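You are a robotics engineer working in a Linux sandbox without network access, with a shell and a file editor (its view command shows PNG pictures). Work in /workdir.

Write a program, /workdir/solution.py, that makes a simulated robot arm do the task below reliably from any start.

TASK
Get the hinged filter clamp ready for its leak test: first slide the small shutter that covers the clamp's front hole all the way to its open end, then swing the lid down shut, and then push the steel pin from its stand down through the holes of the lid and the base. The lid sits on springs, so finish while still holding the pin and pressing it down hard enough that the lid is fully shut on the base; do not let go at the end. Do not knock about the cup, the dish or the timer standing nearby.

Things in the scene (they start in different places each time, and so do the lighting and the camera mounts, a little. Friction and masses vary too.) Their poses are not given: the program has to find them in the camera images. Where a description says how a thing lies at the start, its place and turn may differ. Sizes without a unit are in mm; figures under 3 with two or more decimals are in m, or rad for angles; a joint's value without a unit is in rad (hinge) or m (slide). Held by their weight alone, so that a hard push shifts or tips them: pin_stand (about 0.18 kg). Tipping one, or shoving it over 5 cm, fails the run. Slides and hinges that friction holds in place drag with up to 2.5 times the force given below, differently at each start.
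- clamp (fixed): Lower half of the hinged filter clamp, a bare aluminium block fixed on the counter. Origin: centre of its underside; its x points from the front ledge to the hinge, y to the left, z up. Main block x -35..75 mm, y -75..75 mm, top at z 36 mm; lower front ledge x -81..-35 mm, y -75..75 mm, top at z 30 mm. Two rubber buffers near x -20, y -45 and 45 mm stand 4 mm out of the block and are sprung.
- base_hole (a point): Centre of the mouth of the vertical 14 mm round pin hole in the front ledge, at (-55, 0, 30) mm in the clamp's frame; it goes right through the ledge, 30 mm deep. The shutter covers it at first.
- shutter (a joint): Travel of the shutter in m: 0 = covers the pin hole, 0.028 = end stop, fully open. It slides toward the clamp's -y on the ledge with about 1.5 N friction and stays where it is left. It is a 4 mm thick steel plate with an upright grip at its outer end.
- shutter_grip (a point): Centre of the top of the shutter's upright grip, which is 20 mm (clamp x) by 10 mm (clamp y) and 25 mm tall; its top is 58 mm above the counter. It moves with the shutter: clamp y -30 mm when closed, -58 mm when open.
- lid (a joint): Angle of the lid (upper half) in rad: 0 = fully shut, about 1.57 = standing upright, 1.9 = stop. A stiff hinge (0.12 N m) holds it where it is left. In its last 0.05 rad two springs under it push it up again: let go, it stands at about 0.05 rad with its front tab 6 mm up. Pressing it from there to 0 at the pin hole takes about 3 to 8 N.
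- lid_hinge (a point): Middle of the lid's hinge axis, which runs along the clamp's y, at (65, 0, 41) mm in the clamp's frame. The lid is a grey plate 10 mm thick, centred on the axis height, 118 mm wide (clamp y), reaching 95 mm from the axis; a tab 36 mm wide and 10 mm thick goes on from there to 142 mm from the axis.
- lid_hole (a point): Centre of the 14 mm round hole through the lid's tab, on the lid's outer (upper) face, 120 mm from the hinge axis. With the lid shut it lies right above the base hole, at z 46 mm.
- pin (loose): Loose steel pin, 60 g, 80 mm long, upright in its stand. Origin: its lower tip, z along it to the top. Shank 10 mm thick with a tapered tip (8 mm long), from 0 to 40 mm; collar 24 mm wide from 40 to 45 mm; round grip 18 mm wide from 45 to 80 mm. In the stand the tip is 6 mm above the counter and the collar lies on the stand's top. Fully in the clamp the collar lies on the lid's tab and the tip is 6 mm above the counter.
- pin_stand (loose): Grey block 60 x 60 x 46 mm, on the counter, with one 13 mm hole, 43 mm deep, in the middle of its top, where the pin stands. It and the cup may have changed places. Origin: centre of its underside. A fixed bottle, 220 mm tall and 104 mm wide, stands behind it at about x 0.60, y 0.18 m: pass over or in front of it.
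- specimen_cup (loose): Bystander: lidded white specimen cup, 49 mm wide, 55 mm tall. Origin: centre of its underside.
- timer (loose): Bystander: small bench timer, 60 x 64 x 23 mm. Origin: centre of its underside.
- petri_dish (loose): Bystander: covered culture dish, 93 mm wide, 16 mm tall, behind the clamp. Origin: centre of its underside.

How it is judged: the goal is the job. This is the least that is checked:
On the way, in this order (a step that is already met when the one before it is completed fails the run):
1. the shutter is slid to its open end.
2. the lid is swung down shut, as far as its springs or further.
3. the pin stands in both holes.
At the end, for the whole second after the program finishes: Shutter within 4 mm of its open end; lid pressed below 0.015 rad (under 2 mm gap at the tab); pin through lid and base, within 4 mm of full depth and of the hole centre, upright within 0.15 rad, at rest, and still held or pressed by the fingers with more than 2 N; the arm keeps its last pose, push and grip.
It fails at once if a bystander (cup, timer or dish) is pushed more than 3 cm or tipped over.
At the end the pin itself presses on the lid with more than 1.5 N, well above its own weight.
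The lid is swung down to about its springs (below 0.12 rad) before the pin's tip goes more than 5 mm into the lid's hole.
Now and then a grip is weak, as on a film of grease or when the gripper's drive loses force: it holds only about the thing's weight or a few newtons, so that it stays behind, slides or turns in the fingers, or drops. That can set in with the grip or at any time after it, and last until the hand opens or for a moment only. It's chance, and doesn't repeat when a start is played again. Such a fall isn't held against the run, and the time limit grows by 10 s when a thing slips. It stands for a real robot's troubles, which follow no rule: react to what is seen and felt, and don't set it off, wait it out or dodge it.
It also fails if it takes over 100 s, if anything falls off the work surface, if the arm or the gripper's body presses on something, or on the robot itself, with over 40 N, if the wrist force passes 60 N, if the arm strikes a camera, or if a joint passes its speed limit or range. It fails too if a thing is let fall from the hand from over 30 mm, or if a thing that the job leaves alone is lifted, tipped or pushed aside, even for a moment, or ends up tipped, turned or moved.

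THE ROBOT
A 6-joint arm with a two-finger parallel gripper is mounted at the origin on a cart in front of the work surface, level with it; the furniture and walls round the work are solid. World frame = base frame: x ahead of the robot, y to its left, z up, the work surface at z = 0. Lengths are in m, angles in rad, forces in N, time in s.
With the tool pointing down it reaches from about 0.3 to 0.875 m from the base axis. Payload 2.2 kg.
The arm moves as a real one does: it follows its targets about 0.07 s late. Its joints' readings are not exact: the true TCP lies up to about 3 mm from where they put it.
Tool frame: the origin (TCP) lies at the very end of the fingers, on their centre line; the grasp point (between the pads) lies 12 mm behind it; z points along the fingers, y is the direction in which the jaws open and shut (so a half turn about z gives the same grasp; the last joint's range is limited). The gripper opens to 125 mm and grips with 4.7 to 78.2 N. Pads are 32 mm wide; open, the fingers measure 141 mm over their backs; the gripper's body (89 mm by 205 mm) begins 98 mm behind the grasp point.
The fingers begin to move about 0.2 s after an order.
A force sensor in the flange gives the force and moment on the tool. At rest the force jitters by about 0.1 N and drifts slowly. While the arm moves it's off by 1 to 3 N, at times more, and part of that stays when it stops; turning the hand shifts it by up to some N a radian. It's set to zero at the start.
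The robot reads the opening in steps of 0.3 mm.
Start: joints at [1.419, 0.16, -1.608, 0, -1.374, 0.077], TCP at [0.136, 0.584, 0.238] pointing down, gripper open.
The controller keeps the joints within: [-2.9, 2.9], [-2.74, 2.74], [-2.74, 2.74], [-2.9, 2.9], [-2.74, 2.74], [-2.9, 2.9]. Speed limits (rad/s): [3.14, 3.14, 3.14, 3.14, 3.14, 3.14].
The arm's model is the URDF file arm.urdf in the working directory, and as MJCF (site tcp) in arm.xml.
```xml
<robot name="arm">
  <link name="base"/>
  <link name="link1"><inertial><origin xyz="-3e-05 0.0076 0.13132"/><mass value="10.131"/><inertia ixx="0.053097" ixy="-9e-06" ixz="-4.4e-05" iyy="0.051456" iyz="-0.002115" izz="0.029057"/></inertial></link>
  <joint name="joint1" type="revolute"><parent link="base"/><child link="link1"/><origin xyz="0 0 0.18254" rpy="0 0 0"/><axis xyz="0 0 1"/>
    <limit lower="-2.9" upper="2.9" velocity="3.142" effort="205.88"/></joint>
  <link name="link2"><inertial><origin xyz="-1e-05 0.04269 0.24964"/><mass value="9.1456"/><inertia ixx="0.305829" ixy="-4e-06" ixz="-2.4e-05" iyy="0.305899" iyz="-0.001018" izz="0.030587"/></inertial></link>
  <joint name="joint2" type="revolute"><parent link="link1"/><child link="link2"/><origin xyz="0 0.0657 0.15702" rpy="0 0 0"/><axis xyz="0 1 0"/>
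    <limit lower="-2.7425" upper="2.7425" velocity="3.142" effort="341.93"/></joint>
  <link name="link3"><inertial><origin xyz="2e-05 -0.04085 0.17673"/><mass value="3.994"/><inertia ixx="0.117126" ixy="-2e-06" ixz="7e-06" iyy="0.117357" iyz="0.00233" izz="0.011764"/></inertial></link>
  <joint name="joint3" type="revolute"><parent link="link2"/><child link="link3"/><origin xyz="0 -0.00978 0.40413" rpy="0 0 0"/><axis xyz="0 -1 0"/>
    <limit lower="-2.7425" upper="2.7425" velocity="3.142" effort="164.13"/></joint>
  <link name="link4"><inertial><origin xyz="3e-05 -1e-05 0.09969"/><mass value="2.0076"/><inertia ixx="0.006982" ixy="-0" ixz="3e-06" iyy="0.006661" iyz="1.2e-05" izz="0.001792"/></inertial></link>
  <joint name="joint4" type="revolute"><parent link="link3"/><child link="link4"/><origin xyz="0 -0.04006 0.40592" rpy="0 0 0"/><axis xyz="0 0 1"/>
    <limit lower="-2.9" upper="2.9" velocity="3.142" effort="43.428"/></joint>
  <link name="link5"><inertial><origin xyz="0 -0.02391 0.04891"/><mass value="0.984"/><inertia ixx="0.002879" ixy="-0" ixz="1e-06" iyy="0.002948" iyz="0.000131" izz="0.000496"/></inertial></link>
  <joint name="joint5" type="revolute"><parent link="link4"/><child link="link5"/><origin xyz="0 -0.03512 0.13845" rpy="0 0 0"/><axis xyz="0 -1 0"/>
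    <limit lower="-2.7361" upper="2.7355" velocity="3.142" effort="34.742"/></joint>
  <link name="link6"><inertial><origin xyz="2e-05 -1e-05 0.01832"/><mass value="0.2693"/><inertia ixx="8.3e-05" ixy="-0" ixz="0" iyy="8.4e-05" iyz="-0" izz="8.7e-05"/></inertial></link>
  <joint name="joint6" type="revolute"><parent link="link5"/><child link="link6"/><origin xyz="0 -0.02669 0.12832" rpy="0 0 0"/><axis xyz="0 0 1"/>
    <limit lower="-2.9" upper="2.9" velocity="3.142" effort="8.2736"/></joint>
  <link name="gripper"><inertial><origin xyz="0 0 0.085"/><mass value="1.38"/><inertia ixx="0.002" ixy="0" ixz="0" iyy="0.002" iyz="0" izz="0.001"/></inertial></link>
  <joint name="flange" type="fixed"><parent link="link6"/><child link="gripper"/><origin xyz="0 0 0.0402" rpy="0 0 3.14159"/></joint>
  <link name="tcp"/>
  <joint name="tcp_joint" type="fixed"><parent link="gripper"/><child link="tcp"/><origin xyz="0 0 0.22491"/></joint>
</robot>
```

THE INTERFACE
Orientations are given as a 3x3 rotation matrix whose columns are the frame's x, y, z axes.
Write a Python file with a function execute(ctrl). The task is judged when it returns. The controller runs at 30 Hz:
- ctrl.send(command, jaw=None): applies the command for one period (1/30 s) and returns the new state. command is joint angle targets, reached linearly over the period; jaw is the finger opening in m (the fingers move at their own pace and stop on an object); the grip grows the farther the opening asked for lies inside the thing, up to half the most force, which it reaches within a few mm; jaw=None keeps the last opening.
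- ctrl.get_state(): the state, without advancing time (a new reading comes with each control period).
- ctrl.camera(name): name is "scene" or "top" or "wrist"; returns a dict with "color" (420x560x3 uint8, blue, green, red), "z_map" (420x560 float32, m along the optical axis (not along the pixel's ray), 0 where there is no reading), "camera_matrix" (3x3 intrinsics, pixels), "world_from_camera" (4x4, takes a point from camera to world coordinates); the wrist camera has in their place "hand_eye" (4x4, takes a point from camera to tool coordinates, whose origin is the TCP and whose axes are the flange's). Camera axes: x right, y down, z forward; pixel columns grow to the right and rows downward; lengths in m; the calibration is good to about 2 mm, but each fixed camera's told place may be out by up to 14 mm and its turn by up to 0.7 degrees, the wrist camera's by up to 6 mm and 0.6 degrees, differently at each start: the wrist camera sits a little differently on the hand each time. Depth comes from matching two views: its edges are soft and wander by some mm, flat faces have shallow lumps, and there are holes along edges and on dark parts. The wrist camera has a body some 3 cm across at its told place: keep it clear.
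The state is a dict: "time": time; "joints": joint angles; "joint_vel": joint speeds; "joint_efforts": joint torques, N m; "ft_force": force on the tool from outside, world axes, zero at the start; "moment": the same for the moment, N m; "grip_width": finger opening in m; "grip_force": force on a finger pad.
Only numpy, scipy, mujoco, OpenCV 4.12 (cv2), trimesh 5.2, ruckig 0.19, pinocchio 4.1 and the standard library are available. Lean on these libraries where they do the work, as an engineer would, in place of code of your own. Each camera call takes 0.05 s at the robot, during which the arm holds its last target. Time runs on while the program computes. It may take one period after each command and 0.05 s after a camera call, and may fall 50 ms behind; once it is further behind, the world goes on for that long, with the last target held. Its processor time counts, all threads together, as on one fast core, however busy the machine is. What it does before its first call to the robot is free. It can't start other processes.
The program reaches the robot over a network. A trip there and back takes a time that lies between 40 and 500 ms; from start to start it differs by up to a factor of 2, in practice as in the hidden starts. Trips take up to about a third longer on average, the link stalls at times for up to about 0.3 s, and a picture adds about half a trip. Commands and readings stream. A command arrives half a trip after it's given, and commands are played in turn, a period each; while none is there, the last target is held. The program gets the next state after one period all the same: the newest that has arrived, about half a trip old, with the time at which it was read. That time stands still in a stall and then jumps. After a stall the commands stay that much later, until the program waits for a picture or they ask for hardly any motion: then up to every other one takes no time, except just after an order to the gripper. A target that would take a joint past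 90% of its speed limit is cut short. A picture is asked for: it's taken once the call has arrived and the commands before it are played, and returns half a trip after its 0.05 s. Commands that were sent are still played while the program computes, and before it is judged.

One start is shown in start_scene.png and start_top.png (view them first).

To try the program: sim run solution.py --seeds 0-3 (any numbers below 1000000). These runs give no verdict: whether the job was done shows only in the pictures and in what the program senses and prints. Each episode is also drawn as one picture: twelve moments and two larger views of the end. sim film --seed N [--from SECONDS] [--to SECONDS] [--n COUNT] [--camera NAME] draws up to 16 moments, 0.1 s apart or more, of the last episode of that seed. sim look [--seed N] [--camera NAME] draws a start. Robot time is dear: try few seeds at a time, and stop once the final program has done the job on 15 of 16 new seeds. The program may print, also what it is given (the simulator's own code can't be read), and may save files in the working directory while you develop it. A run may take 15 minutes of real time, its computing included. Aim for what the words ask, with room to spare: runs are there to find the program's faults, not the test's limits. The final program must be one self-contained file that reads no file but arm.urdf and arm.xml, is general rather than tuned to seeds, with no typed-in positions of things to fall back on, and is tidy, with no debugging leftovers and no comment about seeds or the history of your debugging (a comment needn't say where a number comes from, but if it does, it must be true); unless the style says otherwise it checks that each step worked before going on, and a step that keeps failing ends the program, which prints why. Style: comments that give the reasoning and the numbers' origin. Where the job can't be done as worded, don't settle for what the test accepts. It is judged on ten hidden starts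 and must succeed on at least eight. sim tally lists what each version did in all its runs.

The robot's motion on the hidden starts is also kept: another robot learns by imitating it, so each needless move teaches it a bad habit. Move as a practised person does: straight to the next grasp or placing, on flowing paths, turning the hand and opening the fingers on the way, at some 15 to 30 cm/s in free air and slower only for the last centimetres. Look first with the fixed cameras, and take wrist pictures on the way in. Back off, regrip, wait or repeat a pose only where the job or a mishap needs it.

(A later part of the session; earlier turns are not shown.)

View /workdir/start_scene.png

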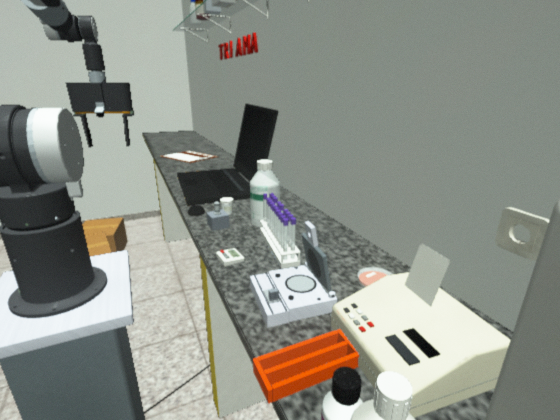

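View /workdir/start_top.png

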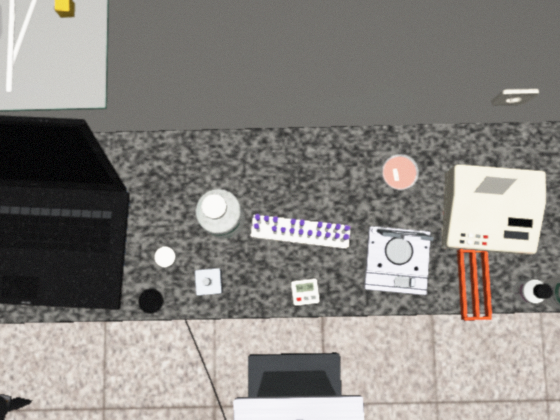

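```bash
cd /workdir; cat > solution.py <<'E'
"""Open the filter clamp's shutter, swing its lid shut and press the pin home.

The top camera finds the clamp and the pin roughly and gives a height map for planning.
The wrist camera, calibrated against the fingers, refines each place on the way in and
checks each step. Readings come about 0.3 s after the commands they answer, so contacts are
not made by force feedback: the arm is springy enough to be sent a little past a stop that
the camera has located, and the force is then checked at rest.

Lengths are in m. Sizes of things are from the task description unless a comment says otherwise.
"""
import cv2
import mujoco
import numpy as np
from scipy.optimize import least_squares

DT = 1 / 30

# Clamp, in its own frame.
HOLE_X = -0.055
HINGE = np.array([0.065, 0.0, 0.041])
BUFFER_X, BUFFER_Y, BUFFER_Z = -0.020, 0.045, 0.040
GRIP_Y, GRIP_HALF, GRIP_TOP, SHUTTER_TRAVEL = -0.030, 0.005, 0.058, 0.028
LID_HALF, LID_LENGTH, LID_HOLE_R, LID_SPRUNG = 0.005, 0.142, 0.120, 0.05

# Pin, measured from its tip.
PIN_LENGTH, COLLAR_LOW, COLLAR_TOP = 0.080, 0.040, 0.045
PIN_R, COLLAR_R, SHANK_R = 0.009, 0.012, 0.005
PIN_HOME_Z = 0.006      # height of the tip, in the stand and in the clamp alike

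# Hand, in the tool frame.
PAD_HALF = 0.016
FINGER = 0.008          # thickness: (141 - 125) / 2 mm
PAD_LENGTH = 0.064      # measured in wrist pictures and by touching the pin's collar
HAND_BOXES = [((-0.045, -0.103, -0.300), (0.045, 0.103, -0.110)),   # body
              ((-0.016, -0.033, -0.110), (0.016, 0.033, 0.000)),    # fingers, 50 mm open
              ((0.055, 0.000, -0.220), (0.085, 0.032, -0.190)),     # camera
              ((-0.060, -0.060, -0.450), (0.060, 0.060, -0.220))]   # wrist, a generous guess

FAST, NEAR, CREEP = 0.28, 0.12, 0.02    # m/s: free air, close to things, into contact
TURN = 1.2                              # rad/s for turning the hand
STIFFNESS = 6000                        # N/m of overtravel; measured 5 to 7 N/mm at the clamp
PRESS = 16.0                            # N on the pin: twice the most that the lid needs
JAW_WIDE, JAW_LOOSE, JAW_TIGHT = 0.050, 0.028, 0.010    # tight gives the full 39 N on the pin
SEAT = 0.001                            # fingertips above the collar, which backs them up in the push
HOVER_Z = 0.130                         # fingertips 44 mm above a standing pin
TRIES = 3


class StepFailed(Exception):
    """A step could not be done; the message says why."""


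class PinLost(StepFailed):
    """The pin is no longer in the hand."""


# ---------------------------------------------------------------- geometry

def frame(origin, yaw=0.0):
    """4x4 transform of a level frame."""
    T = np.eye(4)
    T[:3, :3] = cv2.Rodrigues(np.array([0.0, 0.0, yaw]))[0]
    T[:3, 3] = origin
    return T


def apply(T, points):
    return np.asarray(points) @ T[:3, :3].T + T[:3, 3]


def heading(T):
    return np.arctan2(T[1, 0], T[0, 0])


def pose(point, yaw, tilt=0.0):
    """Hand pose: TCP, heading of the tool's x, and tilt about the jaw axis (0 = down)."""
    return np.array([*point, yaw, tilt])


def hand_frame(p):
    """4x4 transform of a hand pose. A positive tilt swings the fingers toward the heading."""
    T = frame(p[:3], p[3])
    T[:3, :3] = T[:3, :3] @ np.diag([1.0, -1.0, -1.0]) @ cv2.Rodrigues(np.array([0, p[4], 0.0]))[0]
    return T


def raised(p, dz):
    return p + [0, 0, dz, 0, 0]


def upright_at(point, yaw, tip, lean):
    """Hand pose that puts a held pin upright with its tip at `point`."""
    p = pose(point, yaw, -lean)
    p[:3] -= hand_frame(p)[:3, :3] @ tip
    return p


def trajectory(start, legs, blend):
    """One pose per period through legs of (pose, speed).

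    The constant-speed polyline is smoothed with a Hann window `blend` seconds long, which
    ramps the speed and rounds each corner by about 0.075 * blend * (change of velocity).
    """
    poses = np.array([start] + [p for p, _ in legs])
    steps = np.diff(poses, axis=0)
    spans = np.maximum(np.linalg.norm(steps[:, :3], axis=1) / [v for _, v in legs],
                       np.linalg.norm(steps[:, 3:], axis=1) / TURN)
    knots = np.r_[0, np.cumsum(spans + 1e-9)]
    window = np.hanning(round(blend / DT) + 2)[1:-1]
    times = DT * np.arange(2 - len(window), np.ceil(knots[-1] / DT) + len(window))
    return np.column_stack([np.convolve(np.interp(times, knots, c), window / window.sum(), "valid")
                            for c in poses.T])


def peak(values, width=0.001):
    """Centre of the densest cluster of values: a face's place, ignoring smeared edges."""
    if len(values) < 20:
        raise StepFailed("too few depth readings on a face that should be in view")
    counts, edges = np.histogram(values, np.arange(values.min(), values.max() + width, width / 2))
    centre = edges[np.argmax(np.convolve(counts, np.ones(3))[1:-1])] + width / 4
    for _ in range(4):
        centre = values[np.abs(values - centre) < 1.5 * width].mean()
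    return centre


def share(mask, region):
    """For each cell of a grid, the share of `region` around it in which `mask` holds."""
    return cv2.filter2D(mask.astype(np.float32), -1, (region / region.sum()).astype(np.float32),
                        borderType=cv2.BORDER_CONSTANT)


def pin_distance(points, tip, axis):
    """Signed distance of points from the pin's surface; `axis` points from its tip to its top."""
    along = (points - tip) @ axis
    r = np.linalg.norm(points - tip - np.outer(along, axis), axis=1)
    parts = ((SHANK_R, 0, PIN_LENGTH), (COLLAR_R, COLLAR_LOW, COLLAR_TOP), (PIN_R, COLLAR_LOW, PIN_LENGTH))
    return np.min([np.max([r - radius, low - along, along - high], axis=0)
                   for radius, low, high in parts], axis=0)


# ---------------------------------------------------------------- pictures

class View:
    """A colour and depth picture placed in the world."""

    def __init__(self, picture, world_from_camera):
        self.grey = cv2.cvtColor(picture["color"], cv2.COLOR_BGR2GRAY).astype(np.float32)
        self.K = picture["camera_matrix"]
        self.T = world_from_camera
        self.counter = 0.0
        v, u = np.nonzero(picture["z_map"])
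        z = picture["z_map"][v, u]
        self.points = apply(self.T, np.column_stack([(u - self.K[0, 2]) / self.K[0, 0] * z,
                                                     (v - self.K[1, 2]) / self.K[1, 1] * z, z]))

    def level(self, pivot):
        """Turn the view about `pivot` until the counter is level; note the counter's height.

        The counter is the densest layer within 25 mm of z = 0.
        """
        low = self.points[::11]
        low = low[np.abs(low[:, 2]) < 0.025]
        A = np.column_stack([low[:, :2] - pivot[:2], np.ones(len(low))])
        plane = np.array([0, 0, peak(low[:, 2], 0.003)])
        for band in (0.008, 0.005, 0.004, 0.003):
            near = np.abs(A @ plane - low[:, 2]) < band
            plane = np.linalg.lstsq(A[near], low[near, 2], rcond=None)[0]
        turn = np.eye(4)
        turn[:3, :3] = cv2.Rodrigues(np.array([-plane[1], plane[0], 0.0]))[0]
        turn[:3, 3] = pivot - turn[:3, :3] @ pivot
        self.T, self.points, self.counter = turn @ self.T, apply(turn, self.points), plane[2]

    def seen_from(self, T):
        return apply(np.linalg.inv(T), self.points)

    def patch(self, T, half, step):
        """Grey picture of the xy plane of frame T (rows along x) and its cells' coordinates."""
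        ticks = np.arange(-half, half + step / 2, step)
        cell_to_plane = np.array([[0, step, -half], [step, 0, -half], [0, 0, 1]])
        H = self.K @ (np.linalg.inv(self.T) @ T)[:3, [0, 1, 3]] @ cell_to_plane
        return cv2.warpPerspective(self.grey, H, (len(ticks),) * 2,
                                   flags=cv2.INTER_LINEAR | cv2.WARP_INVERSE_MAP), ticks

    def disc(self, T, radius, reach, arc=np.pi):
        """Centre of a bright disc in the xy plane of T, within `reach` of its origin.

        Only its rim within `arc` of T's x is used. Colour edges stay put, depth edges wander.
        """
        step = 0.0002
        image, ticks = self.patch(T, radius + reach + 0.002, step)
        gx, gy = np.gradient(cv2.GaussianBlur(image, (0, 0), 1.5))
        n = round(reach / step)
        first = len(ticks) // 2 - n
        score = np.zeros((2 * n + 1,) * 2)
        for a in np.linspace(-arc, arc, 72):
            c, s = np.cos(a), np.sin(a)
            i, j = first + round(radius * c / step), first + round(radius * s / step)
            cells = np.s_[i:i + 2 * n + 1, j:j + 2 * n + 1]
            # The root keeps one strong arc from outvoting a faint but complete rim.
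            score += np.sqrt(np.maximum(-gx[cells] * c - gy[cells] * s, 0))
        i, j = np.unravel_index(score.argmax(), score.shape)
        return apply(T, [ticks[first + i], ticks[first + j], 0])


class HeightMap:
    """Heights above the counter as the top camera sees them."""

    CELL = 0.004
    LOW, HIGH = np.array([0.30, -0.70]), np.array([0.82, 0.70])     # the arm's reach ahead of it

    def __init__(self, picture):
        view = View(picture, picture["world_from_camera"])
        xy, z = view.points[:, :2], view.points[:, 2]
        view.points = view.points[(xy > self.LOW).all(1) & (xy < self.HIGH).all(1) & (z < 0.5)]
        view.level(np.r_[(self.LOW + self.HIGH) / 2, 0])
        shape = np.round((self.HIGH - self.LOW) / self.CELL).astype(int)
        self.xy = self.LOW + (np.moveaxis(np.indices(shape), 0, -1) + 0.5) * self.CELL
        z = np.full(shape, -1, np.float32)
        np.maximum.at(z, self.cells(view.points), view.points[:, 2] - view.counter)
        self.z = np.where(z > -1, z, cv2.dilate(z, np.ones((3, 3))))

    def cells(self, points):
        index = np.round((points[:, :2] - self.xy[0, 0]) / self.CELL).astype(int)
        return tuple(np.clip(index, 0, np.array(self.xy.shape[:2]) - 1).T)

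    def find_clamp(self):
        """The clamp's frame: a slab 30 to 36 mm high, bare counter round it, a raised lid.

        The whole map is searched at half resolution, then the best spot at full resolution.
        """
        tall = cv2.dilate((self.z > 0.11).astype(np.uint8), np.ones((11, 3)))

        def search(cells, stride, yaws):
            z = self.z[cells]
            gx, gy = np.mgrid[-30:31:stride, -30:31:stride] * self.CELL
            for yaw in yaws:
                c, s = np.cos(yaw), np.sin(yaw)
                x, y = c * gx + s * gy, np.abs(c * gy - s * gx)
                top = (x > -0.081) & (x < 0.045) & (y < 0.075)
                rim = (x > -0.096) & (x < 0.045) & (y < 0.090) & ~top
                lid = (np.abs(x - 0.078) < 0.006) & (y < 0.045)
                score = (share((z > 0.022) & (z < 0.048), top) + share(z < 0.014, rim)
                         + share(tall[cells], lid))
                yield score.max(), *self.xy[cells].reshape(-1, 2)[score.argmax()], yaw

        # Any turn that leaves its front toward the robot.
        _, x, y, yaw = max(search(np.s_[::2, ::2], 2, np.linspace(-0.9, 0.9, 13)))
        (i,), (j,) = self.cells(np.array([[x, y]]))
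        score, x, y, yaw = max(search(np.s_[max(i - 35, 0):i + 35, max(j - 35, 0):j + 35], 1,
                                      yaw + np.linspace(-0.12, 0.12, 7)))
        if score < 2.3:                             # of 3
            raise StepFailed("the top camera does not show the clamp with its lid up")
        return frame([x, y, 0], yaw)

    def find_stand(self):
        """Place of the pin in its stand: a peak on a block 46 mm high, lower ground round it."""
        r = np.hypot(*np.mgrid[-12:13, -12:13]) * self.CELL
        score = (share((self.z > 0.062) & (self.z < 0.1), r < 0.007)
                 + share(np.abs(self.z - 0.046) < 0.01, (r > 0.016) & (r < 0.028))
                 + share(self.z < 0.03, (r > 0.042) & (r < 0.049)))
        if score.max() < 2.2:                       # of 3
            raise StepFailed("the top camera does not show the pin in its stand")
        return self.xy.reshape(-1, 2)[score.argmax()].copy()

    def flatten(self, T, half_x, half_y, height):
        """Set a rectangle round frame T to `height`, where the job changes the scene."""
        local = np.abs((self.xy - T[:2, 3]) @ T[:2, :2])
        self.z[(local[..., 0] < half_x) & (local[..., 1] < half_y)] = height

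    def clearance(self, poses, boxes=HAND_BOXES):
        """Least distance, up to 3 cm, from boxes on the hand to the scene over some poses."""
        high = self.z[::2, ::2] > 0.012
        tops = np.column_stack([self.xy[::2, ::2][high], self.z[::2, ::2][high]])
        # Things are solid down to the counter.
        scene = np.vstack([tops - [0, 0, dz] for dz in np.arange(0, 0.25, 0.04)])
        scene = scene[scene[:, 2] > 0.012]
        least = 0.03
        for p in poses:
            reach = 0.17 + 0.4 * abs(np.sin(p[4]))
            near = scene[(np.abs(scene[:, :2] - p[:2]) < reach).all(1)]
            local = (near - p[:3]) @ hand_frame(p)[:3, :3]
            for low, high in boxes:
                least = np.linalg.norm(local - np.clip(local, low, high), axis=1).min(initial=least)
        return least

    def route(self, start, goal, tip=np.zeros(3)):
        """Legs of the least bowed arc that keeps the hand 3 cm clear, or as clear as its ends.

        `tip` is that of a held pin. Arcs may bow upward, toward the robot, or away from it
        where a straight line would pass too near the arm's 0.3 m inner reach.
        """
        boxes = HAND_BOXES + [(np.minimum(tip, 0) - SHANK_R, np.maximum(tip, 0) + SHANK_R)]
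        s = np.linspace(0, 1, 17)[1:, None]
        need = self.clearance([start, goal], boxes) - 0.002
        bows = [(dx, dz) for dx in (0, 0.03, 0.06, -0.03, -0.06, -0.09, -0.12)
                for dz in (0, 0.02, 0.05, 0.09, 0.14)]
        for dx, dz in sorted(bows, key=lambda b: abs(b[0]) + 1.5 * b[1]):
            arc = start + s * (goal - start) + 4 * s * (1 - s) * [dx, 0, dz, 0, 0]
            if np.hypot(*arc[:, :2].T).min() > 0.34 and self.clearance(arc, boxes) >= need:
                return [(p, FAST) for p in arc]
        raise StepFailed("there is no clear path for the hand")


def calibrate_wrist(picture, opening):
    """Hand-eye transform shifted so that the open fingers appear where they really are.

    The told one may be 6 mm out, and the pin has only 2 mm of play. The pads' faces give y,
    the fingers' front faces x, and the 3 mm step at the top of the pads z.
    """
    points = View(picture, picture["hand_eye"]).points
    _, y, z = points.T
    x, y, z = points[(z > -0.08) & (z < -0.012) & (np.abs(np.abs(y) - opening / 2) < 0.02)].T
    pads = (z > -0.05) & (np.abs(x) < 0.008)
    left, right = peak(y[pads & (y < 0)]), peak(y[pads & (y > 0)])
    middle = (left + right) / 2
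    behind = np.abs(y - middle) - (right - left) / 2
    front = peak(x[(behind > 0.004) & (behind < 0.007) & (z > -0.06)])
    step = peak(z[(behind > 0.0007) & (behind < 0.0023) & (x < front - 0.004) & (z < -0.054)])
    error = np.array([front - PAD_HALF, middle, step + PAD_LENGTH])
    if np.abs(error).max() > 0.012:
        raise StepFailed("the wrist camera does not show the fingers where they should be")
    return frame(-error) @ picture["hand_eye"]


def refine_clamp(view, rough):
    """The clamp's frame from its two black buffers on the bright block."""
    plane = frame(apply(rough, [BUFFER_X, 0, BUFFER_Z + view.counter]), heading(rough))
    step = 0.0005
    image, ticks = view.patch(plane, 0.085, step)
    block = np.median(image[np.ix_(np.abs(ticks) < 0.02, np.abs(ticks) < 0.05)])
    _, _, stats, centres = cv2.connectedComponentsWithStats((image < 0.55 * block).astype(np.uint8))
    size = stats[:, 2:4] * step                     # the buffers measure about 12 mm in the picture
    discs = (np.abs(size - 0.012) < 0.004).all(1) & (stats[:, 4] > 0.65 * stats[:, 2] * stats[:, 3])
    spots = ticks[0] + centres[discs, ::-1] * step
    pairs = [(a, b) for a in spots for b in spots
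             if a[1] > b[1] and abs(np.linalg.norm(a - b) - 2 * BUFFER_Y) < 0.004
             and np.linalg.norm(a + b) / 2 < 0.04 and abs(a[0] - b[0]) < 0.025]
    if not pairs:
        raise StepFailed("the wrist camera does not show the clamp's buffers")
    a, b = min(pairs, key=lambda pair: np.linalg.norm(pair[0] + pair[1]))
    middle = frame([*(a + b) / 2, 0], np.arctan2(b[0] - a[0], a[1] - b[1]))
    return plane @ middle @ frame([-BUFFER_X, 0, -BUFFER_Z])


def lid_angle(view, clamp):
    """The lid's angle, from the face of its plate that is turned to the camera."""
    x, y, z = (view.seen_from(clamp) - HINGE).T
    r = np.hypot(x, z)
    plate = (np.abs(y) > 0.022) & (np.abs(y) < 0.052) & (r > 0.05) & (r < 0.088) & (z > 0)
    angle = peak(np.arctan2(z[plate], -x[plate]), 0.015)
    cx, _, cz = apply(np.linalg.inv(clamp), view.T[:3, 3]) - HINGE
    outer_face = np.arctan2(cz, -cx) > angle
    return angle + (-1 if outer_face else 1) * LID_HALF / np.median(r[plate])


def shutter_travel(view, clamp):
    """The shutter's travel, from the top of its grip."""
    x, y, z = view.seen_from(clamp).T
    top = (np.abs(x - HOLE_X) < 0.008) & (np.abs(z - GRIP_TOP) < 0.002) & (y < -0.015) & (y > -0.075)
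    if top.sum() < 30:
        raise StepFailed("the wrist camera does not show the shutter's grip")
    return GRIP_Y - np.median(y[top])


def standing_pin(view, xy):
    """Tip of a pin that stands in a hole within 3 cm of xy, or None."""
    offset = view.points - [*xy, view.counter + PIN_HOME_Z + PIN_LENGTH]
    # On the sprung lid it stands up to 6 mm higher than in the stand.
    top = view.points[(np.hypot(*offset[:, :2].T) < 0.03) & (np.abs(offset[:, 2] - 0.003) < 0.008)]
    if len(top) < 150:
        return None
    z = peak(top[:, 2])
    rough = np.median(top[np.abs(top[:, 2] - z) < 0.0015], axis=0)
    return view.disc(frame([*rough[:2], z]), PIN_R, 0.002) - [0, 0, PIN_LENGTH]


def lying_pin(view, scene):
    """Tip and axis of a fallen pin: a pin-shaped thing that the height map lacks. Or None."""
    ground = np.maximum(cv2.dilate(scene.z, np.ones((3, 3))), 0)
    points = view.points[view.points[:, 2] < 0.08]
    rise = points[:, 2] - view.counter - ground[scene.cells(points)]
    points = points[(rise > 0.004) & (rise < 0.03) & (points[:, 2] > view.counter + 0.012)]
    new = np.zeros(scene.z.shape, np.uint8)
    new[scene.cells(points)] = 1
    count, labels = cv2.connectedComponents(new)
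    labels = labels[scene.cells(points)]

    def line(fit):
        yaw, slope = fit[3:]
        axis = np.array([np.cos(yaw) * np.cos(slope), np.sin(yaw) * np.cos(slope), np.sin(slope)])
        return fit[:3] - COLLAR_TOP * axis, axis

    best, least = None, 0.0012                      # median misfit allowed: about the depth noise
    for label in range(1, count):
        blob = points[labels == label]
        if len(blob) < 150:
            continue
        blob = blob[::len(blob) // 500 + 1]
        centre = blob.mean(axis=0)
        axes = np.linalg.svd(blob[:, :2] - centre[:2], full_matrices=False)[2]
        length, width = np.ptp(blob[:, :2] @ axes.T, axis=0)
        if not (0.055 < length < 0.095 and 0.012 < width < 0.035):
            continue
        for dx, dy in (axes[0], -axes[0]):          # either end may be its top
            fit = least_squares(lambda f: pin_distance(blob, *line(f)),
                                [*centre - [0, 0, 0.007], np.arctan2(dy, dx), 0], loss="cauchy",
                                f_scale=0.001, x_scale=[0.001] * 3 + [0.03] * 2, max_nfev=25)
            misfit = np.median(np.abs(fit.fun))
            if misfit < least:
                best, least = line(fit.x), misfit
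    return best


def pin_in_hand(view, hand, guess=None):
    """Tip (tool frame) and lean about the jaw axis of the held pin, or None if it isn't seen.

    The pads centre it in y. `guess` is a rough (tip, lean), needed for a pin held aslant.
    """
    points = view.seen_from(hand)
    points = points[(np.abs(points[:, 1]) < 0.005) & (np.abs(points[:, 2]) < 0.06)]

    def line(fit):
        down = np.array([np.sin(fit[2]), 0, np.cos(fit[2])])
        return np.array([fit[0], 0, fit[1]]) + PIN_LENGTH * down, -down

    if guess is None:
        core = points[(np.abs(points[:, 0]) < 0.025) & (points[:, 2] < 0.003)]
        if len(core) < 100:
            return None
        z = peak(core[:, 2])
        start = [np.median(core[np.abs(core[:, 2] - z) < 0.002, 0]), z, 0]
    else:
        (x, _, z), lean = guess
        start = [x - PIN_LENGTH * np.sin(lean), z - PIN_LENGTH * np.cos(lean), lean]
    points = points[pin_distance(points, *line(start)) < 0.015]
    if len(points) < 100:
        return None
    fit = least_squares(lambda f: pin_distance(points, *line(f)), start, loss="cauchy",
                        f_scale=0.0005, x_scale=[0.001, 0.001, 0.03], max_nfev=25).x
    if abs(fit[2]) < 0.2:
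        # Seen nearly end on, depth gives the lean only to 0.03 rad. The colour edges of the
        # top and of the collar's front do better.
        tip, axis = line(fit)
        top, collar = (apply(np.linalg.inv(hand),
                             view.disc(hand @ frame(tip + height * axis), radius, 0.0016, arc))
                       for height, radius, arc in ((PIN_LENGTH, PIN_R, np.pi), (COLLAR_TOP, COLLAR_R, 0.6)))
        fit = [top[0], top[2], np.arctan2(collar[0] - top[0], collar[2] - top[2])]
    return line(fit)[0], fit[2]


# ---------------------------------------------------------------- the arm

class Arm:
    """Cartesian moves, the force sense, the fingers and the wrist camera."""

    def __init__(self, ctrl):
        self.model = mujoco.MjModel.from_xml_path("arm.xml")
        self.data = mujoco.MjData(self.model)
        self.ctrl = ctrl
        self.state = ctrl.get_state()
        self.joints = np.array(self.state["joints"])
        self.pose = pose(self.hand[:3, 3], heading(self.hand))
        self.forces = [self.state["ft_force"]]
        self.hand_eye = calibrate_wrist(ctrl.camera("wrist"), self.state["grip_width"])

    def forward(self, joints):
        self.data.qpos[:] = joints
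        mujoco.mj_kinematics(self.model, self.data)
        T = np.eye(4)
        T[:3, :3], T[:3, 3] = self.data.site_xmat[0].reshape(3, 3), self.data.site_xpos[0]
        return T

    def inverse(self, p, joints):
        """Joint angles for a pose one period on from `joints`, by Newton steps.

        None if that would come within 0.1 rad of a joint's limit or pass 2.4 rad/s (limit 3.14).
        """
        goal, J, q = hand_frame(p), np.zeros((6, 6)), joints
        for _ in range(10):
            T = self.forward(q)
            turn = cv2.Rodrigues(goal[:3, :3] @ T[:3, :3].T)[0].ravel()
            error = np.r_[goal[:3, 3] - T[:3, 3], turn]
            if np.abs(error).max() < 2e-5:
                inside = (np.abs(q) < self.model.jnt_range[:, 1] - 0.1).all()
                return q if inside and np.abs(q - joints).max() < 2.4 * DT else None
            mujoco.mj_comPos(self.model, self.data)
            mujoco.mj_jacSite(self.model, self.data, J[:3], J[3:], 0)
            q = q + np.linalg.solve(J, error)
        return None

    def can_follow(self, legs):
        """Whether the joints can follow the legs without folding the elbow tight (2.6 rad)."""
        joints = self.joints
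        for p in trajectory(self.pose, legs, 0.45):
            joints = self.inverse(p, joints)
            if joints is None or abs(joints[2]) > 2.6:
                return False
        return True

    def send(self, p, jaw=None):
        joints = self.inverse(p, self.joints)
        if joints is None:
            raise StepFailed("the path leaves the arm's reach")
        self.pose, self.joints = p, joints
        self.state = self.ctrl.send(joints, jaw)
        self.forces = self.forces[-2:] + [self.state["ft_force"]]

    @property
    def force(self):
        """Force on the tool, averaged over up to three periods."""
        return np.mean(self.forces, axis=0)

    @property
    def hand(self):
        """The tool frame as last reported."""
        return self.forward(self.state["joints"])

    def holding(self):
        """Whether something about as thick as the pin's grip keeps the fingers apart."""
        return self.state["grip_width"] > 2 * PIN_R - 0.004

    def firm(self, least=28):
        """Whether the pads squeeze the pin's grip (not its collar) with `least` of their 39 N."""
        return self.state["grip_force"] > least and abs(self.state["grip_width"] - 2 * PIN_R) < 0.002

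    def move(self, legs, jaw=None, stop=None, blend=0.45):
        """Flow through the legs. Returns False if stop() cut the move short.

        jaw is an opening, or a function of the pose that gives one.
        """
        for p in trajectory(self.pose, legs, blend):
            self.send(p, jaw(p) if callable(jaw) else jaw)
            if stop and stop():
                return False
        return True

    def wait(self, limit, until=None, jaw=None):
        """Hold still for `limit` seconds; returns True as soon as until() holds."""
        for _ in range(round(limit / DT)):
            self.send(self.pose, jaw)
            if until and until():
                return True
        return False

    def let_go(self):
        self.wait(1.5, lambda: self.state["grip_width"] > JAW_LOOSE - 0.002, JAW_LOOSE)

    def look(self):
        """Wrist picture, levelled about the fingertips, where the calibration is best."""
        picture = self.ctrl.camera("wrist")
        self.state = self.ctrl.get_state()
        self.forces = [self.state["ft_force"]]
        view = View(picture, self.hand @ self.hand_eye)
        if abs(self.pose[4]) < 0.3:                 # a hand aslant may see little of the counter
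            view.level(self.hand[:3, 3])
        return view


# ---------------------------------------------------------------- the job

class Job:
    def __init__(self, ctrl):
        self.arm = Arm(ctrl)
        self.map = HeightMap(ctrl.camera("top"))
        self.clamp = self.map.find_clamp()
        self.stand = self.map.find_stand()
        self.lid = None                             # its angle, once seen
        self.zero = None                            # force reading before the pin meets anything

    def at(self, x, y, z):
        """Hand pose at a point of the clamp's frame, jaws along the clamp's y."""
        return pose(apply(self.clamp, [x, y, z]), heading(self.clamp))

    @property
    def home(self):
        """Where the pin's tip has to end up."""
        return apply(self.clamp, [HOLE_X, 0, PIN_HOME_Z])

    # Shutter and lid are pushed with the shut fingers: neither needs a grip.

    def reach_clamp(self):
        """Go above the shutter, where the wrist camera sees buffers, grip and lid at once."""
        arm = self.arm
        arm.move(self.map.route(arm.pose, self.at(HOLE_X, -0.008, 0.11)), jaw=0.0, blend=0.6)
        view = arm.look()
        rough, self.clamp = self.clamp, refine_clamp(view, self.clamp)
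        # The top camera's error is much the same all over the counter.
        shift = (self.clamp - rough)[:2, 3]
        self.map.xy += shift
        self.stand += shift
        self.lid = lid_angle(view, self.clamp)
        return shutter_travel(view, self.clamp)

    def open_shutter(self, travel):
        """Push the grip until it is both seen and felt at its end stop."""
        arm = self.arm

        def beside(travel, z=0.043):                # 9 mm over the plate, 15 mm down the grip
            return self.at(HOLE_X, GRIP_Y + GRIP_HALF + FINGER - travel, z)

        zero = arm.force
        legs = [(beside(travel - 0.008, 0.07), NEAR), (beside(travel - 0.006), NEAR),
                (beside(SHUTTER_TRAVEL - 0.003), 0.06)]
        for attempt in range(1, TRIES + 1):
            # 1.5 mm past the stop builds about 9 N; the slide's drag alone is under 4 N.
            arm.move(legs + [(beside(SHUTTER_TRAVEL + 0.0015 * attempt), CREEP)], blend=0.3)
            travel = shutter_travel(arm.look(), self.clamp)
            push = (arm.force - zero) @ self.clamp[:3, 1]
            if travel > SHUTTER_TRAVEL - 0.002 and push > 5:
                print(f"Shutter open: {travel * 1000:.1f} mm, {push:.0f} N against its stop.")
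                return
            legs = []
        raise StepFailed(f"the shutter stays at {travel * 1000:.1f} mm under {push:.0f} N")

    def shut_lid(self):
        """Reach over the lid and draw it down its arc, halfway into its springs."""
        arm = self.arm
        radius = 0.105                              # on the tab, 8 mm short of its hole

        def on_lid(angle):                          # the fingertips' front edge on its outer face
            c, s = np.cos(angle), np.sin(angle)
            return self.at(*HINGE + [-radius * c + LID_HALF * s + PAD_HALF, 0, radius * s + LID_HALF * c])

        for _ in range(TRIES):
            x, y, z = apply(np.linalg.inv(self.clamp), arm.pose[:3])
            top_x = HINGE[0] - LID_LENGTH * np.cos(self.lid)
            top_z = HINGE[2] + LID_LENGTH * np.sin(self.lid)
            behind = top_x + LID_HALF + PAD_HALF + 0.016
            # First off the shutter's grip, so that the fingers don't drag on it as they rise.
            legs = [(self.at(x, y + 0.006, z + 0.002), 0.06), (self.at(x, y + 0.009, 0.07), 0.2)]
            if self.lid > 0.3:
                # Over the tab with some 2 cm to spare, of which the blend takes up to half.
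                legs += [(self.at(min(top_x, HINGE[0]) - 0.055, -0.015, top_z + 0.018), FAST),
                         (self.at(behind - 0.008, 0, top_z + 0.024), FAST),
                         (self.at(behind + 0.004, 0, top_z - 0.004), 0.2)]
            if self.lid > 1.2:
                legs += [(self.at(behind - 0.006, 0, HINGE[2] + radius + 0.004), 0.18)]
            legs += [(on_lid(a), 0.15) for a in np.linspace(np.clip(self.lid, 0.2, np.pi / 2), 0.2, 14)]
            legs += [(on_lid(LID_SPRUNG / 2), 0.06)]
            zero = arm.force
            # The hinge needs 3 N at most, the springs 9 N; far more means something is in the way.
            arm.move(legs, blend=0.35, stop=lambda: np.linalg.norm(arm.force - zero) > 28)
            self.lid = lid_angle(arm.look(), self.clamp)
            if self.lid < LID_SPRUNG + 0.02:
                print(f"Lid down: {self.lid:.3f} rad.")
                self.map.flatten(self.clamp @ frame([0.025, 0, 0]), 0.106, 0.07, 0.052)
                return
        raise StepFailed(f"the lid stays at {self.lid:.2f} rad")

    def reach_pin(self, xy):
        """Go above the pin that stands at xy and return its tip's place.

        The hand turns from the clamp's heading only as far as its body needs to clear the
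        bottle or the tube rack.
        """
        arm = self.arm
        self.map.flatten(frame([*self.stand, 0]), 0.024, 0.024, 0.046)
        yaws = heading(self.clamp) + np.array(sorted(np.linspace(-1.6, 1.6, 33), key=abs))
        yaw, room = yaws[0], -1
        for candidate in yaws:
            gap = self.map.clearance([pose([*xy, PIN_HOME_Z + COLLAR_TOP], candidate)], HAND_BOXES[::2])
            if gap > room + 0.001:
                yaw, room = candidate, gap
            if room > 0.025:
                break
        up = raised(arm.pose, max(0.1 - arm.pose[2], 0))
        arm.move([(up, 0.2)] + self.map.route(up, pose([*xy, HOVER_Z], yaw)), blend=0.5,
                 jaw=lambda p: JAW_WIDE if p[2] > 0.07 else None)
        tip = standing_pin(arm.look(), xy)
        if tip is None:
            raise PinLost("the pin is not where it was seen")
        return tip

    def grasp(self, tip):
        """Come down round a standing pin and close just above its collar."""
        arm = self.arm
        grasp = pose(tip + [0, 0, COLLAR_TOP + SEAT], arm.pose[3])
        legs = [(raised(grasp, h), v) for h, v in ((0.045, NEAR), (0.006, 0.1))
                if h < arm.pose[2] - grasp[2]]
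        # The fingers start 0.2 s after the order, so it is given in the last millimetre.
        arm.move(legs + [(grasp, 0.04)], blend=0.3,
                 jaw=lambda p: JAW_TIGHT if legs and abs(p[2] - grasp[2]) < 0.001 else JAW_LOOSE)
        for _ in range(TRIES):
            if arm.wait(1.2, arm.firm, JAW_TIGHT):
                return
            print("The grip on the pin is not firm; gripping again.")
            on_collar = arm.state["grip_width"] > 2 * COLLAR_R - 0.002
            arm.let_go()
            if on_collar:
                arm.move([(raised(arm.pose, 0.002), CREEP)], blend=0.2)
        raise StepFailed("the fingers get no firm grip on the pin")

    def held_pin(self, view, guess=None):
        held = pin_in_hand(view, self.arm.hand, guess) if self.arm.holding() else None
        if held is None:
            raise PinLost("the pin has slipped out of the fingers")
        return held

    @staticmethod
    def seated(tip, lean):
        """Whether the pin still sits in the fingers as it was grasped."""
        return tip[2] < COLLAR_TOP + SEAT + 0.003 and abs(lean) < 0.08

    def lift_pin(self, home):
        """Draw the pin out of the stand; put it back for a new grip if this one is weak."""
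        arm = self.arm
        for _ in range(TRIES + 1):
            self.grasp(home)
            # 40 mm of shank, 35 mm by which it could slide and still be held, 8 mm to spare:
            # however it slips, the pin can't catch on the stand once the hand moves off.
            low = raised(arm.pose, 0.03)
            arm.move([(low, 0.09), (raised(arm.pose, 0.083), 0.18)], blend=0.35,
                     stop=lambda: arm.pose[2] < low[2] and not arm.firm())
            held = self.held_pin(arm.look())
            if arm.pose[2] > low[2] + 0.05 and arm.firm() and self.seated(*held):
                return held
            print("The grip weakened or the pin slid; putting it back to grip again.")
            self.lower_into(home, held, 0.001)
            arm.let_go()
        raise StepFailed("the grip on the pin keeps failing")

    def lower_into(self, home, held, depth):
        """Lower the held pin upright into a hole until its tip is `depth` above `home`.

        The holes' mouths lie 40 to 46 mm above home. It goes slowly there, and over the last
        8 mm, where the collar meets the sprung lid.
        """
        arm = self.arm
        self.zero = arm.force

        def trouble():
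            force = arm.force - self.zero
            free = arm.hand[2, 3] - goal[2] > 0.012
            return (not arm.holding() or np.linalg.norm(force[:2]) > 15
                    or force[2] > (9 if free else 2 * PRESS))

        for _ in range(TRIES):
            goal = upright_at(home, arm.pose[3], *held)
            legs = [(raised(goal, h), v) for h, v in ((0.054, 0.09), (0.038, 0.035), (0.008, 0.07))
                    if h < arm.pose[2] - goal[2]]
            done = arm.move(legs + [(raised(goal, depth), CREEP)], blend=0.35, stop=trouble)
            if not arm.holding():
                raise PinLost("the pin has slipped out of the fingers")
            if done or arm.hand[2, 3] - goal[2] < 0.012:
                return
            print("The pin jammed on its way in; lifting it to look again.")
            # A rim pushes the tapered tip toward the hole's centre: follow it.
            side = (arm.force - self.zero)[:2]
            home = home + np.r_[0.0015 * side / max(np.linalg.norm(side), 4), 0]
            arm.move([(raised(goal, 0.075), 0.09)], blend=0.3)
            held = self.held_pin(arm.look(), held if abs(held[1]) > 0.2 else None)
        raise StepFailed("the pin does not go into the hole")

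    def insert_pin(self, held):
        """Carry the pin to the clamp and push it through both holes."""
        arm = self.arm
        # High enough for the tip to clear the lid even if the pin slides all it can.
        hover = self.at(HOLE_X, 0, 0.138)
        arm.move(self.map.route(arm.pose, hover, held[0]), blend=0.55, stop=lambda: not arm.holding())
        held = self.held_pin(arm.look())
        # A pin that has slid is only set on the lid, to be gripped anew for the push.
        self.lower_into(self.home, held, -PRESS / STIFFNESS if self.seated(*held) else 0.005)

    def push_standing_pin(self, tip):
        """Grasp the pin where it stands in the clamp and push it home."""
        arm = self.arm
        self.grasp(tip)
        self.zero = arm.force
        arm.move([(raised(arm.pose, self.home[2] - tip[2] - PRESS / STIFFNESS), CREEP)], blend=0.3)

    def press_pin(self):
        """Trim the push, and confirm that the pin is home and held and the lid flat."""
        arm = self.arm
        for _ in range(2 * TRIES):
            arm.wait(0.2)                           # the force takes about that long to settle
            view = arm.look()
            held = self.held_pin(view)
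            push = (arm.force - self.zero)[2]
            self.lid = lid_angle(view, self.clamp)
            short = apply(arm.hand, held[0])[2] - self.home[2]
            # With little squeeze left, the collar can wedge the fingers apart.
            if not (arm.firm(least=12) and self.seated(*held)):
                print("The grip is weak or the pin has slid; gripping it again in the clamp.")
                arm.move([(raised(arm.pose, max(0.008 - short, 0)), 0.04)], blend=0.2)
                arm.let_go()
                self.lid = lid_angle(arm.look(), self.clamp)
                self.push_standing_pin(self.home + [0, 0, LID_HOLE_R * self.lid])
            elif abs(push - PRESS) < 7 and self.lid < 0.01 and short < 0.002:
                print(f"Done: pin {short * 1000:+.1f} mm from full depth, pressed with {push:.0f} N, "
                      f"lid at {self.lid:.3f} rad.")
                return
            else:
                # Where the lid is still up, aim high in the accepted band.
                aim = PRESS + (5 if self.lid >= 0.01 else 0)
                arm.move([(raised(arm.pose, np.clip((push - aim) / STIFFNESS, -0.003, 0.003)), CREEP)],
                         blend=0.2)
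        raise StepFailed(f"the lid stays at {self.lid:.3f} rad under {push:.0f} N")

    def fit_pin(self):
        """Bring the pin from wherever it is into the clamp and keep pressing on it."""
        for attempt in range(TRIES + 1):
            try:
                tip = self.find_lost_pin() if attempt else self.reach_pin(self.stand)
                if np.linalg.norm(tip - self.home) < 0.02:
                    self.push_standing_pin(tip)
                else:
                    self.insert_pin(self.lift_pin(tip))
                self.press_pin()
                return
            except PinLost as mishap:
                print(f"Mishap: {mishap}.")
        raise StepFailed("the pin was lost too many times")

    # After a drop.

    def find_lost_pin(self):
        """Look for the pin, from where it was lost first; end above it, standing in a hole."""
        arm = self.arm
        yaw = heading(self.clamp)
        way = [self.stand + s * (self.home[:2] - self.stand) for s in (0.15, 0.5, 0.85)]
        way.sort(key=lambda xy: np.linalg.norm(xy - arm.pose[:2]))
        arm.move([(raised(arm.pose, max(HOVER_Z - arm.pose[2], 0)), NEAR)], jaw=JAW_WIDE)
        arm.wait(1.0, lambda: arm.state["grip_width"] > JAW_WIDE - 0.005)
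        for xy in [None] + way:
            if xy is not None:                      # from 0.25 m the camera takes in 0.6 by 0.4 m
                arm.move(self.map.route(arm.pose, pose([*xy, 0.25], yaw)), jaw=0.12)
            view = arm.look()
            for hole in (self.stand, self.home[:2]):
                tip = standing_pin(view, hole)
                if tip is not None:
                    return tip if np.linalg.norm(hole - arm.pose[:2]) < 0.03 else self.reach_pin(hole)
            lying = self.settled_pin(view)
            if lying:
                self.stand_in_clamp(self.pick_up(*lying))
                return self.reach_pin(self.home[:2])
        raise StepFailed("the pin fell and is not to be seen on the counter")

    def settled_pin(self, view):
        """The fallen pin once it has stopped rolling, or None if it is not in view."""
        lying = lying_pin(view, self.map)
        for _ in range(15):
            if lying is None:
                break
            self.arm.wait(0.4)
            before, lying = lying, lying_pin(self.arm.look(), self.map)
            if lying and np.linalg.norm(lying[0] + 0.06 * lying[1] - before[0] - 0.06 * before[1]) < 0.002:
                break
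        return lying

    def pick_up(self, tip, axis):
        """Grasp the lying pin with the hand leaning over its top end as far as there is room.

        The farther it leans now, the less it has to lean the other way to stand the pin up.
        """
        arm = self.arm
        yaw = np.arctan2(-axis[1], -axis[0])
        floor = (tip + COLLAR_TOP * axis)[2] - COLLAR_R
        for tilt in np.arange(0.75, 0.14, -0.1):
            # The pads' low corner stays 3 mm off the floor, and where they are low enough to
            # pinch the collar (20 mm) they stay 3 mm short of it.
            z = 0.003 + PAD_HALF * np.sin(tilt)
            ahead = min(PAD_HALF * np.cos(tilt), (0.020 - z) / np.tan(tilt))
            grasp = pose([*(tip + (COLLAR_TOP + ahead + 0.003) * axis)[:2], floor + z], yaw, tilt)
            above = raised(grasp, 0.09)
            if self.map.clearance([grasp, above], HAND_BOXES[::2] + HAND_BOXES[3:]) < 0.012:
                continue
            if floor < 0.01 and self.map.clearance([grasp], HAND_BOXES[1:2]) == 0:
                continue
            legs = self.map.route(arm.pose, above) + [(raised(grasp, 0.025), NEAR), (grasp, 0.05)]
            if arm.can_follow(legs):
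                break
        else:
            raise StepFailed("the pin lies where the hand has no room to pick it up")
        zero = arm.force
        arm.move(legs, jaw=0.04, stop=lambda: arm.pose[2] < grasp[2] + 0.03 and (arm.force - zero)[2] > 15)
        if not arm.wait(1.5, arm.firm, JAW_TIGHT):
            arm.let_go()
            raise PinLost("the fingers did not get hold of the lying pin")
        to_tool = np.linalg.inv(arm.hand)
        down = to_tool[:3, :3] @ -axis
        guess = apply(to_tool, tip), np.arctan2(down[0], down[2])
        arm.move([(raised(grasp, 0.02), 0.08), (raised(grasp, 0.12), 0.2)])
        return self.held_pin(arm.look(), guess)

    def stand_in_clamp(self, held):
        """Put a pin held aslant into the clamp from a side with room, and let go of it."""
        arm = self.arm
        for yaw in sorted(np.linspace(-2.4, 2.4, 25), key=lambda yaw: abs(yaw - arm.pose[3])):
            goal = upright_at(self.home + [0, 0, 0.005], yaw, *held)
            hover = raised(goal, 0.09)
            if self.map.clearance([goal, hover], HAND_BOXES[::2] + HAND_BOXES[3:]) < 0.012:
                continue
            legs = self.map.route(arm.pose, hover, held[0])
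            if arm.can_follow(legs + [(goal, NEAR)]):
                break
        else:
            raise StepFailed("the hand has no room to stand the pin up in the clamp")
        arm.move(legs, blend=0.6, stop=lambda: not arm.holding())
        self.lower_into(self.home, self.held_pin(arm.look(), held), 0.005)
        arm.let_go()
        arm.move([(raised(arm.pose, 0.07), NEAR)])


def execute(ctrl):
    try:
        job = Job(ctrl)
        job.open_shutter(job.reach_clamp())
        job.shut_lid()
        job.fit_pin()
    except StepFailed as reason:
        print(f"Stopped: {reason}.")
E
cat > t.py <<'E'
from solution import *;import pickle,time,lib,glob
np.set_printoptions(precision=4,suppress=True,linewidth=170)
for f in sorted(glob.glob('data/r*.pkl')):
    log,pics=pickle.load(open(f,'rb'));he=calibrate_wrist(pics[0][1],.125);out=[]
    t=time.process_time()
    for nm,p,s in pics[2:]:
        T=lib.fk(s['joints']);v=View(p,T@he);v.level(T[:3,3])
        if abs(s['grip_width']-.017)<.001:
            tip,l=pin_in_hand(v,T);out.append('(%.1f %.1f %.3f)'%(tip[0]*1e3,tip[2]*1e3,l))
        elif s['grip_width']>.04: out.append(str(standing_pin(v,T[:2,3])))
    m=HeightMap(pics[1][1]);c=m.find_clamp();s=m.find_stand();t=time.process_time()
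    j=Job.__new__(Job);j.map=m;j.clamp=c
    m.route(pose([.136,.584,.238],1.34),j.at(HOLE_X,0,.11));t1=time.process_time()
    m.flatten(frame([*s,0]),.024,.024,.046);m.flatten(c @ frame([0.025, 0, 0]), 0.106, 0.07, 0.052)
    r=m.route(pose([*s,.134],heading(c)),j.at(HOLE_X,0,.138),np.array([0,0,.046]))
    print(f[6:10],*out,r[7][0][:3],'%.2f %.2f'%(t1-t,time.process_time()-t1))
E
python t.py
```

```text
05a8 [0.434  0.0388 0.0045] (-1.9 45.5 -0.020) (-2.3 45.5 -0.027) (-2.2 45.5 -0.023) (-2.3 45.5 -0.025) [ 0.4226 -0.1118  0.136 ] 0.02 0.03
5b53 [0.4845 0.1758 0.0046] (-0.4 45.6 -0.007) (-0.9 45.5 -0.017) (-0.9 45.5 -0.016) (-0.8 45.5 -0.013) (-1.2 45.5 -0.020) [ 0.4528 -0.0359  0.156 ] 0.03 0.05
5dad [0.4765 0.0536 0.0047] (1.7 46.0 0.023) [0.4765 0.0535 0.005 ] (-1.4 46.1 -0.017) (-1.6 46.1 -0.021) (-1.7 46.1 -0.021) (-1.4 46.2 -0.017) [ 0.4688 -0.0839  0.136 ] 0.02 0.03
6730 [0.5383 0.2855 0.0049] (-1.4 45.8 -0.014) (-1.5 45.8 -0.019) (-1.4 45.7 -0.016) (-1.6 45.9 -0.018) [0.4614 0.0311 0.136 ] 0.03 0.10
77fd [0.4437 0.1854 0.0048] (-1.2 45.6 -0.008) (-1.8 45.6 -0.020) (-1.9 45.6 -0.023) (-2.1 45.6 -0.023) [ 0.4617 -0.0259  0.136 ] 0.03 0.03
78e1 [0.5385 0.2855 0.005 ] (-0.8 46.6 -0.013) (-1.0 46.6 -0.019) (-1.3 46.7 -0.022) (-1.3 46.6 -0.021) [0.4614 0.0311 0.136 ] 0.03 0.10
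9c58 [0.5011 0.2671 0.0054] (-2.0 46.2 -0.017) (-1.5 46.2 -0.010) (-2.1 46.1 -0.021) (-2.1 46.1 -0.021) [0.4577 0.0339 0.136 ] 0.02 0.03
aa19 [0.5237 0.3466 0.0055] (-1.2 46.2 -0.019) (-1.0 46.1 -0.015) (-1.7 46.2 -0.027) (-1.7 46.2 -0.027) [0.4797 0.0581 0.156 ] 0.02 0.15
abdc [0.4511 0.111  0.0046] (-0.7 45.7 -0.014) (-0.5 45.6 -0.011) (-0.7 45.6 -0.015) (-1.2 45.6 -0.023) [ 0.4406 -0.0842  0.136 ] 0.03 0.03
```

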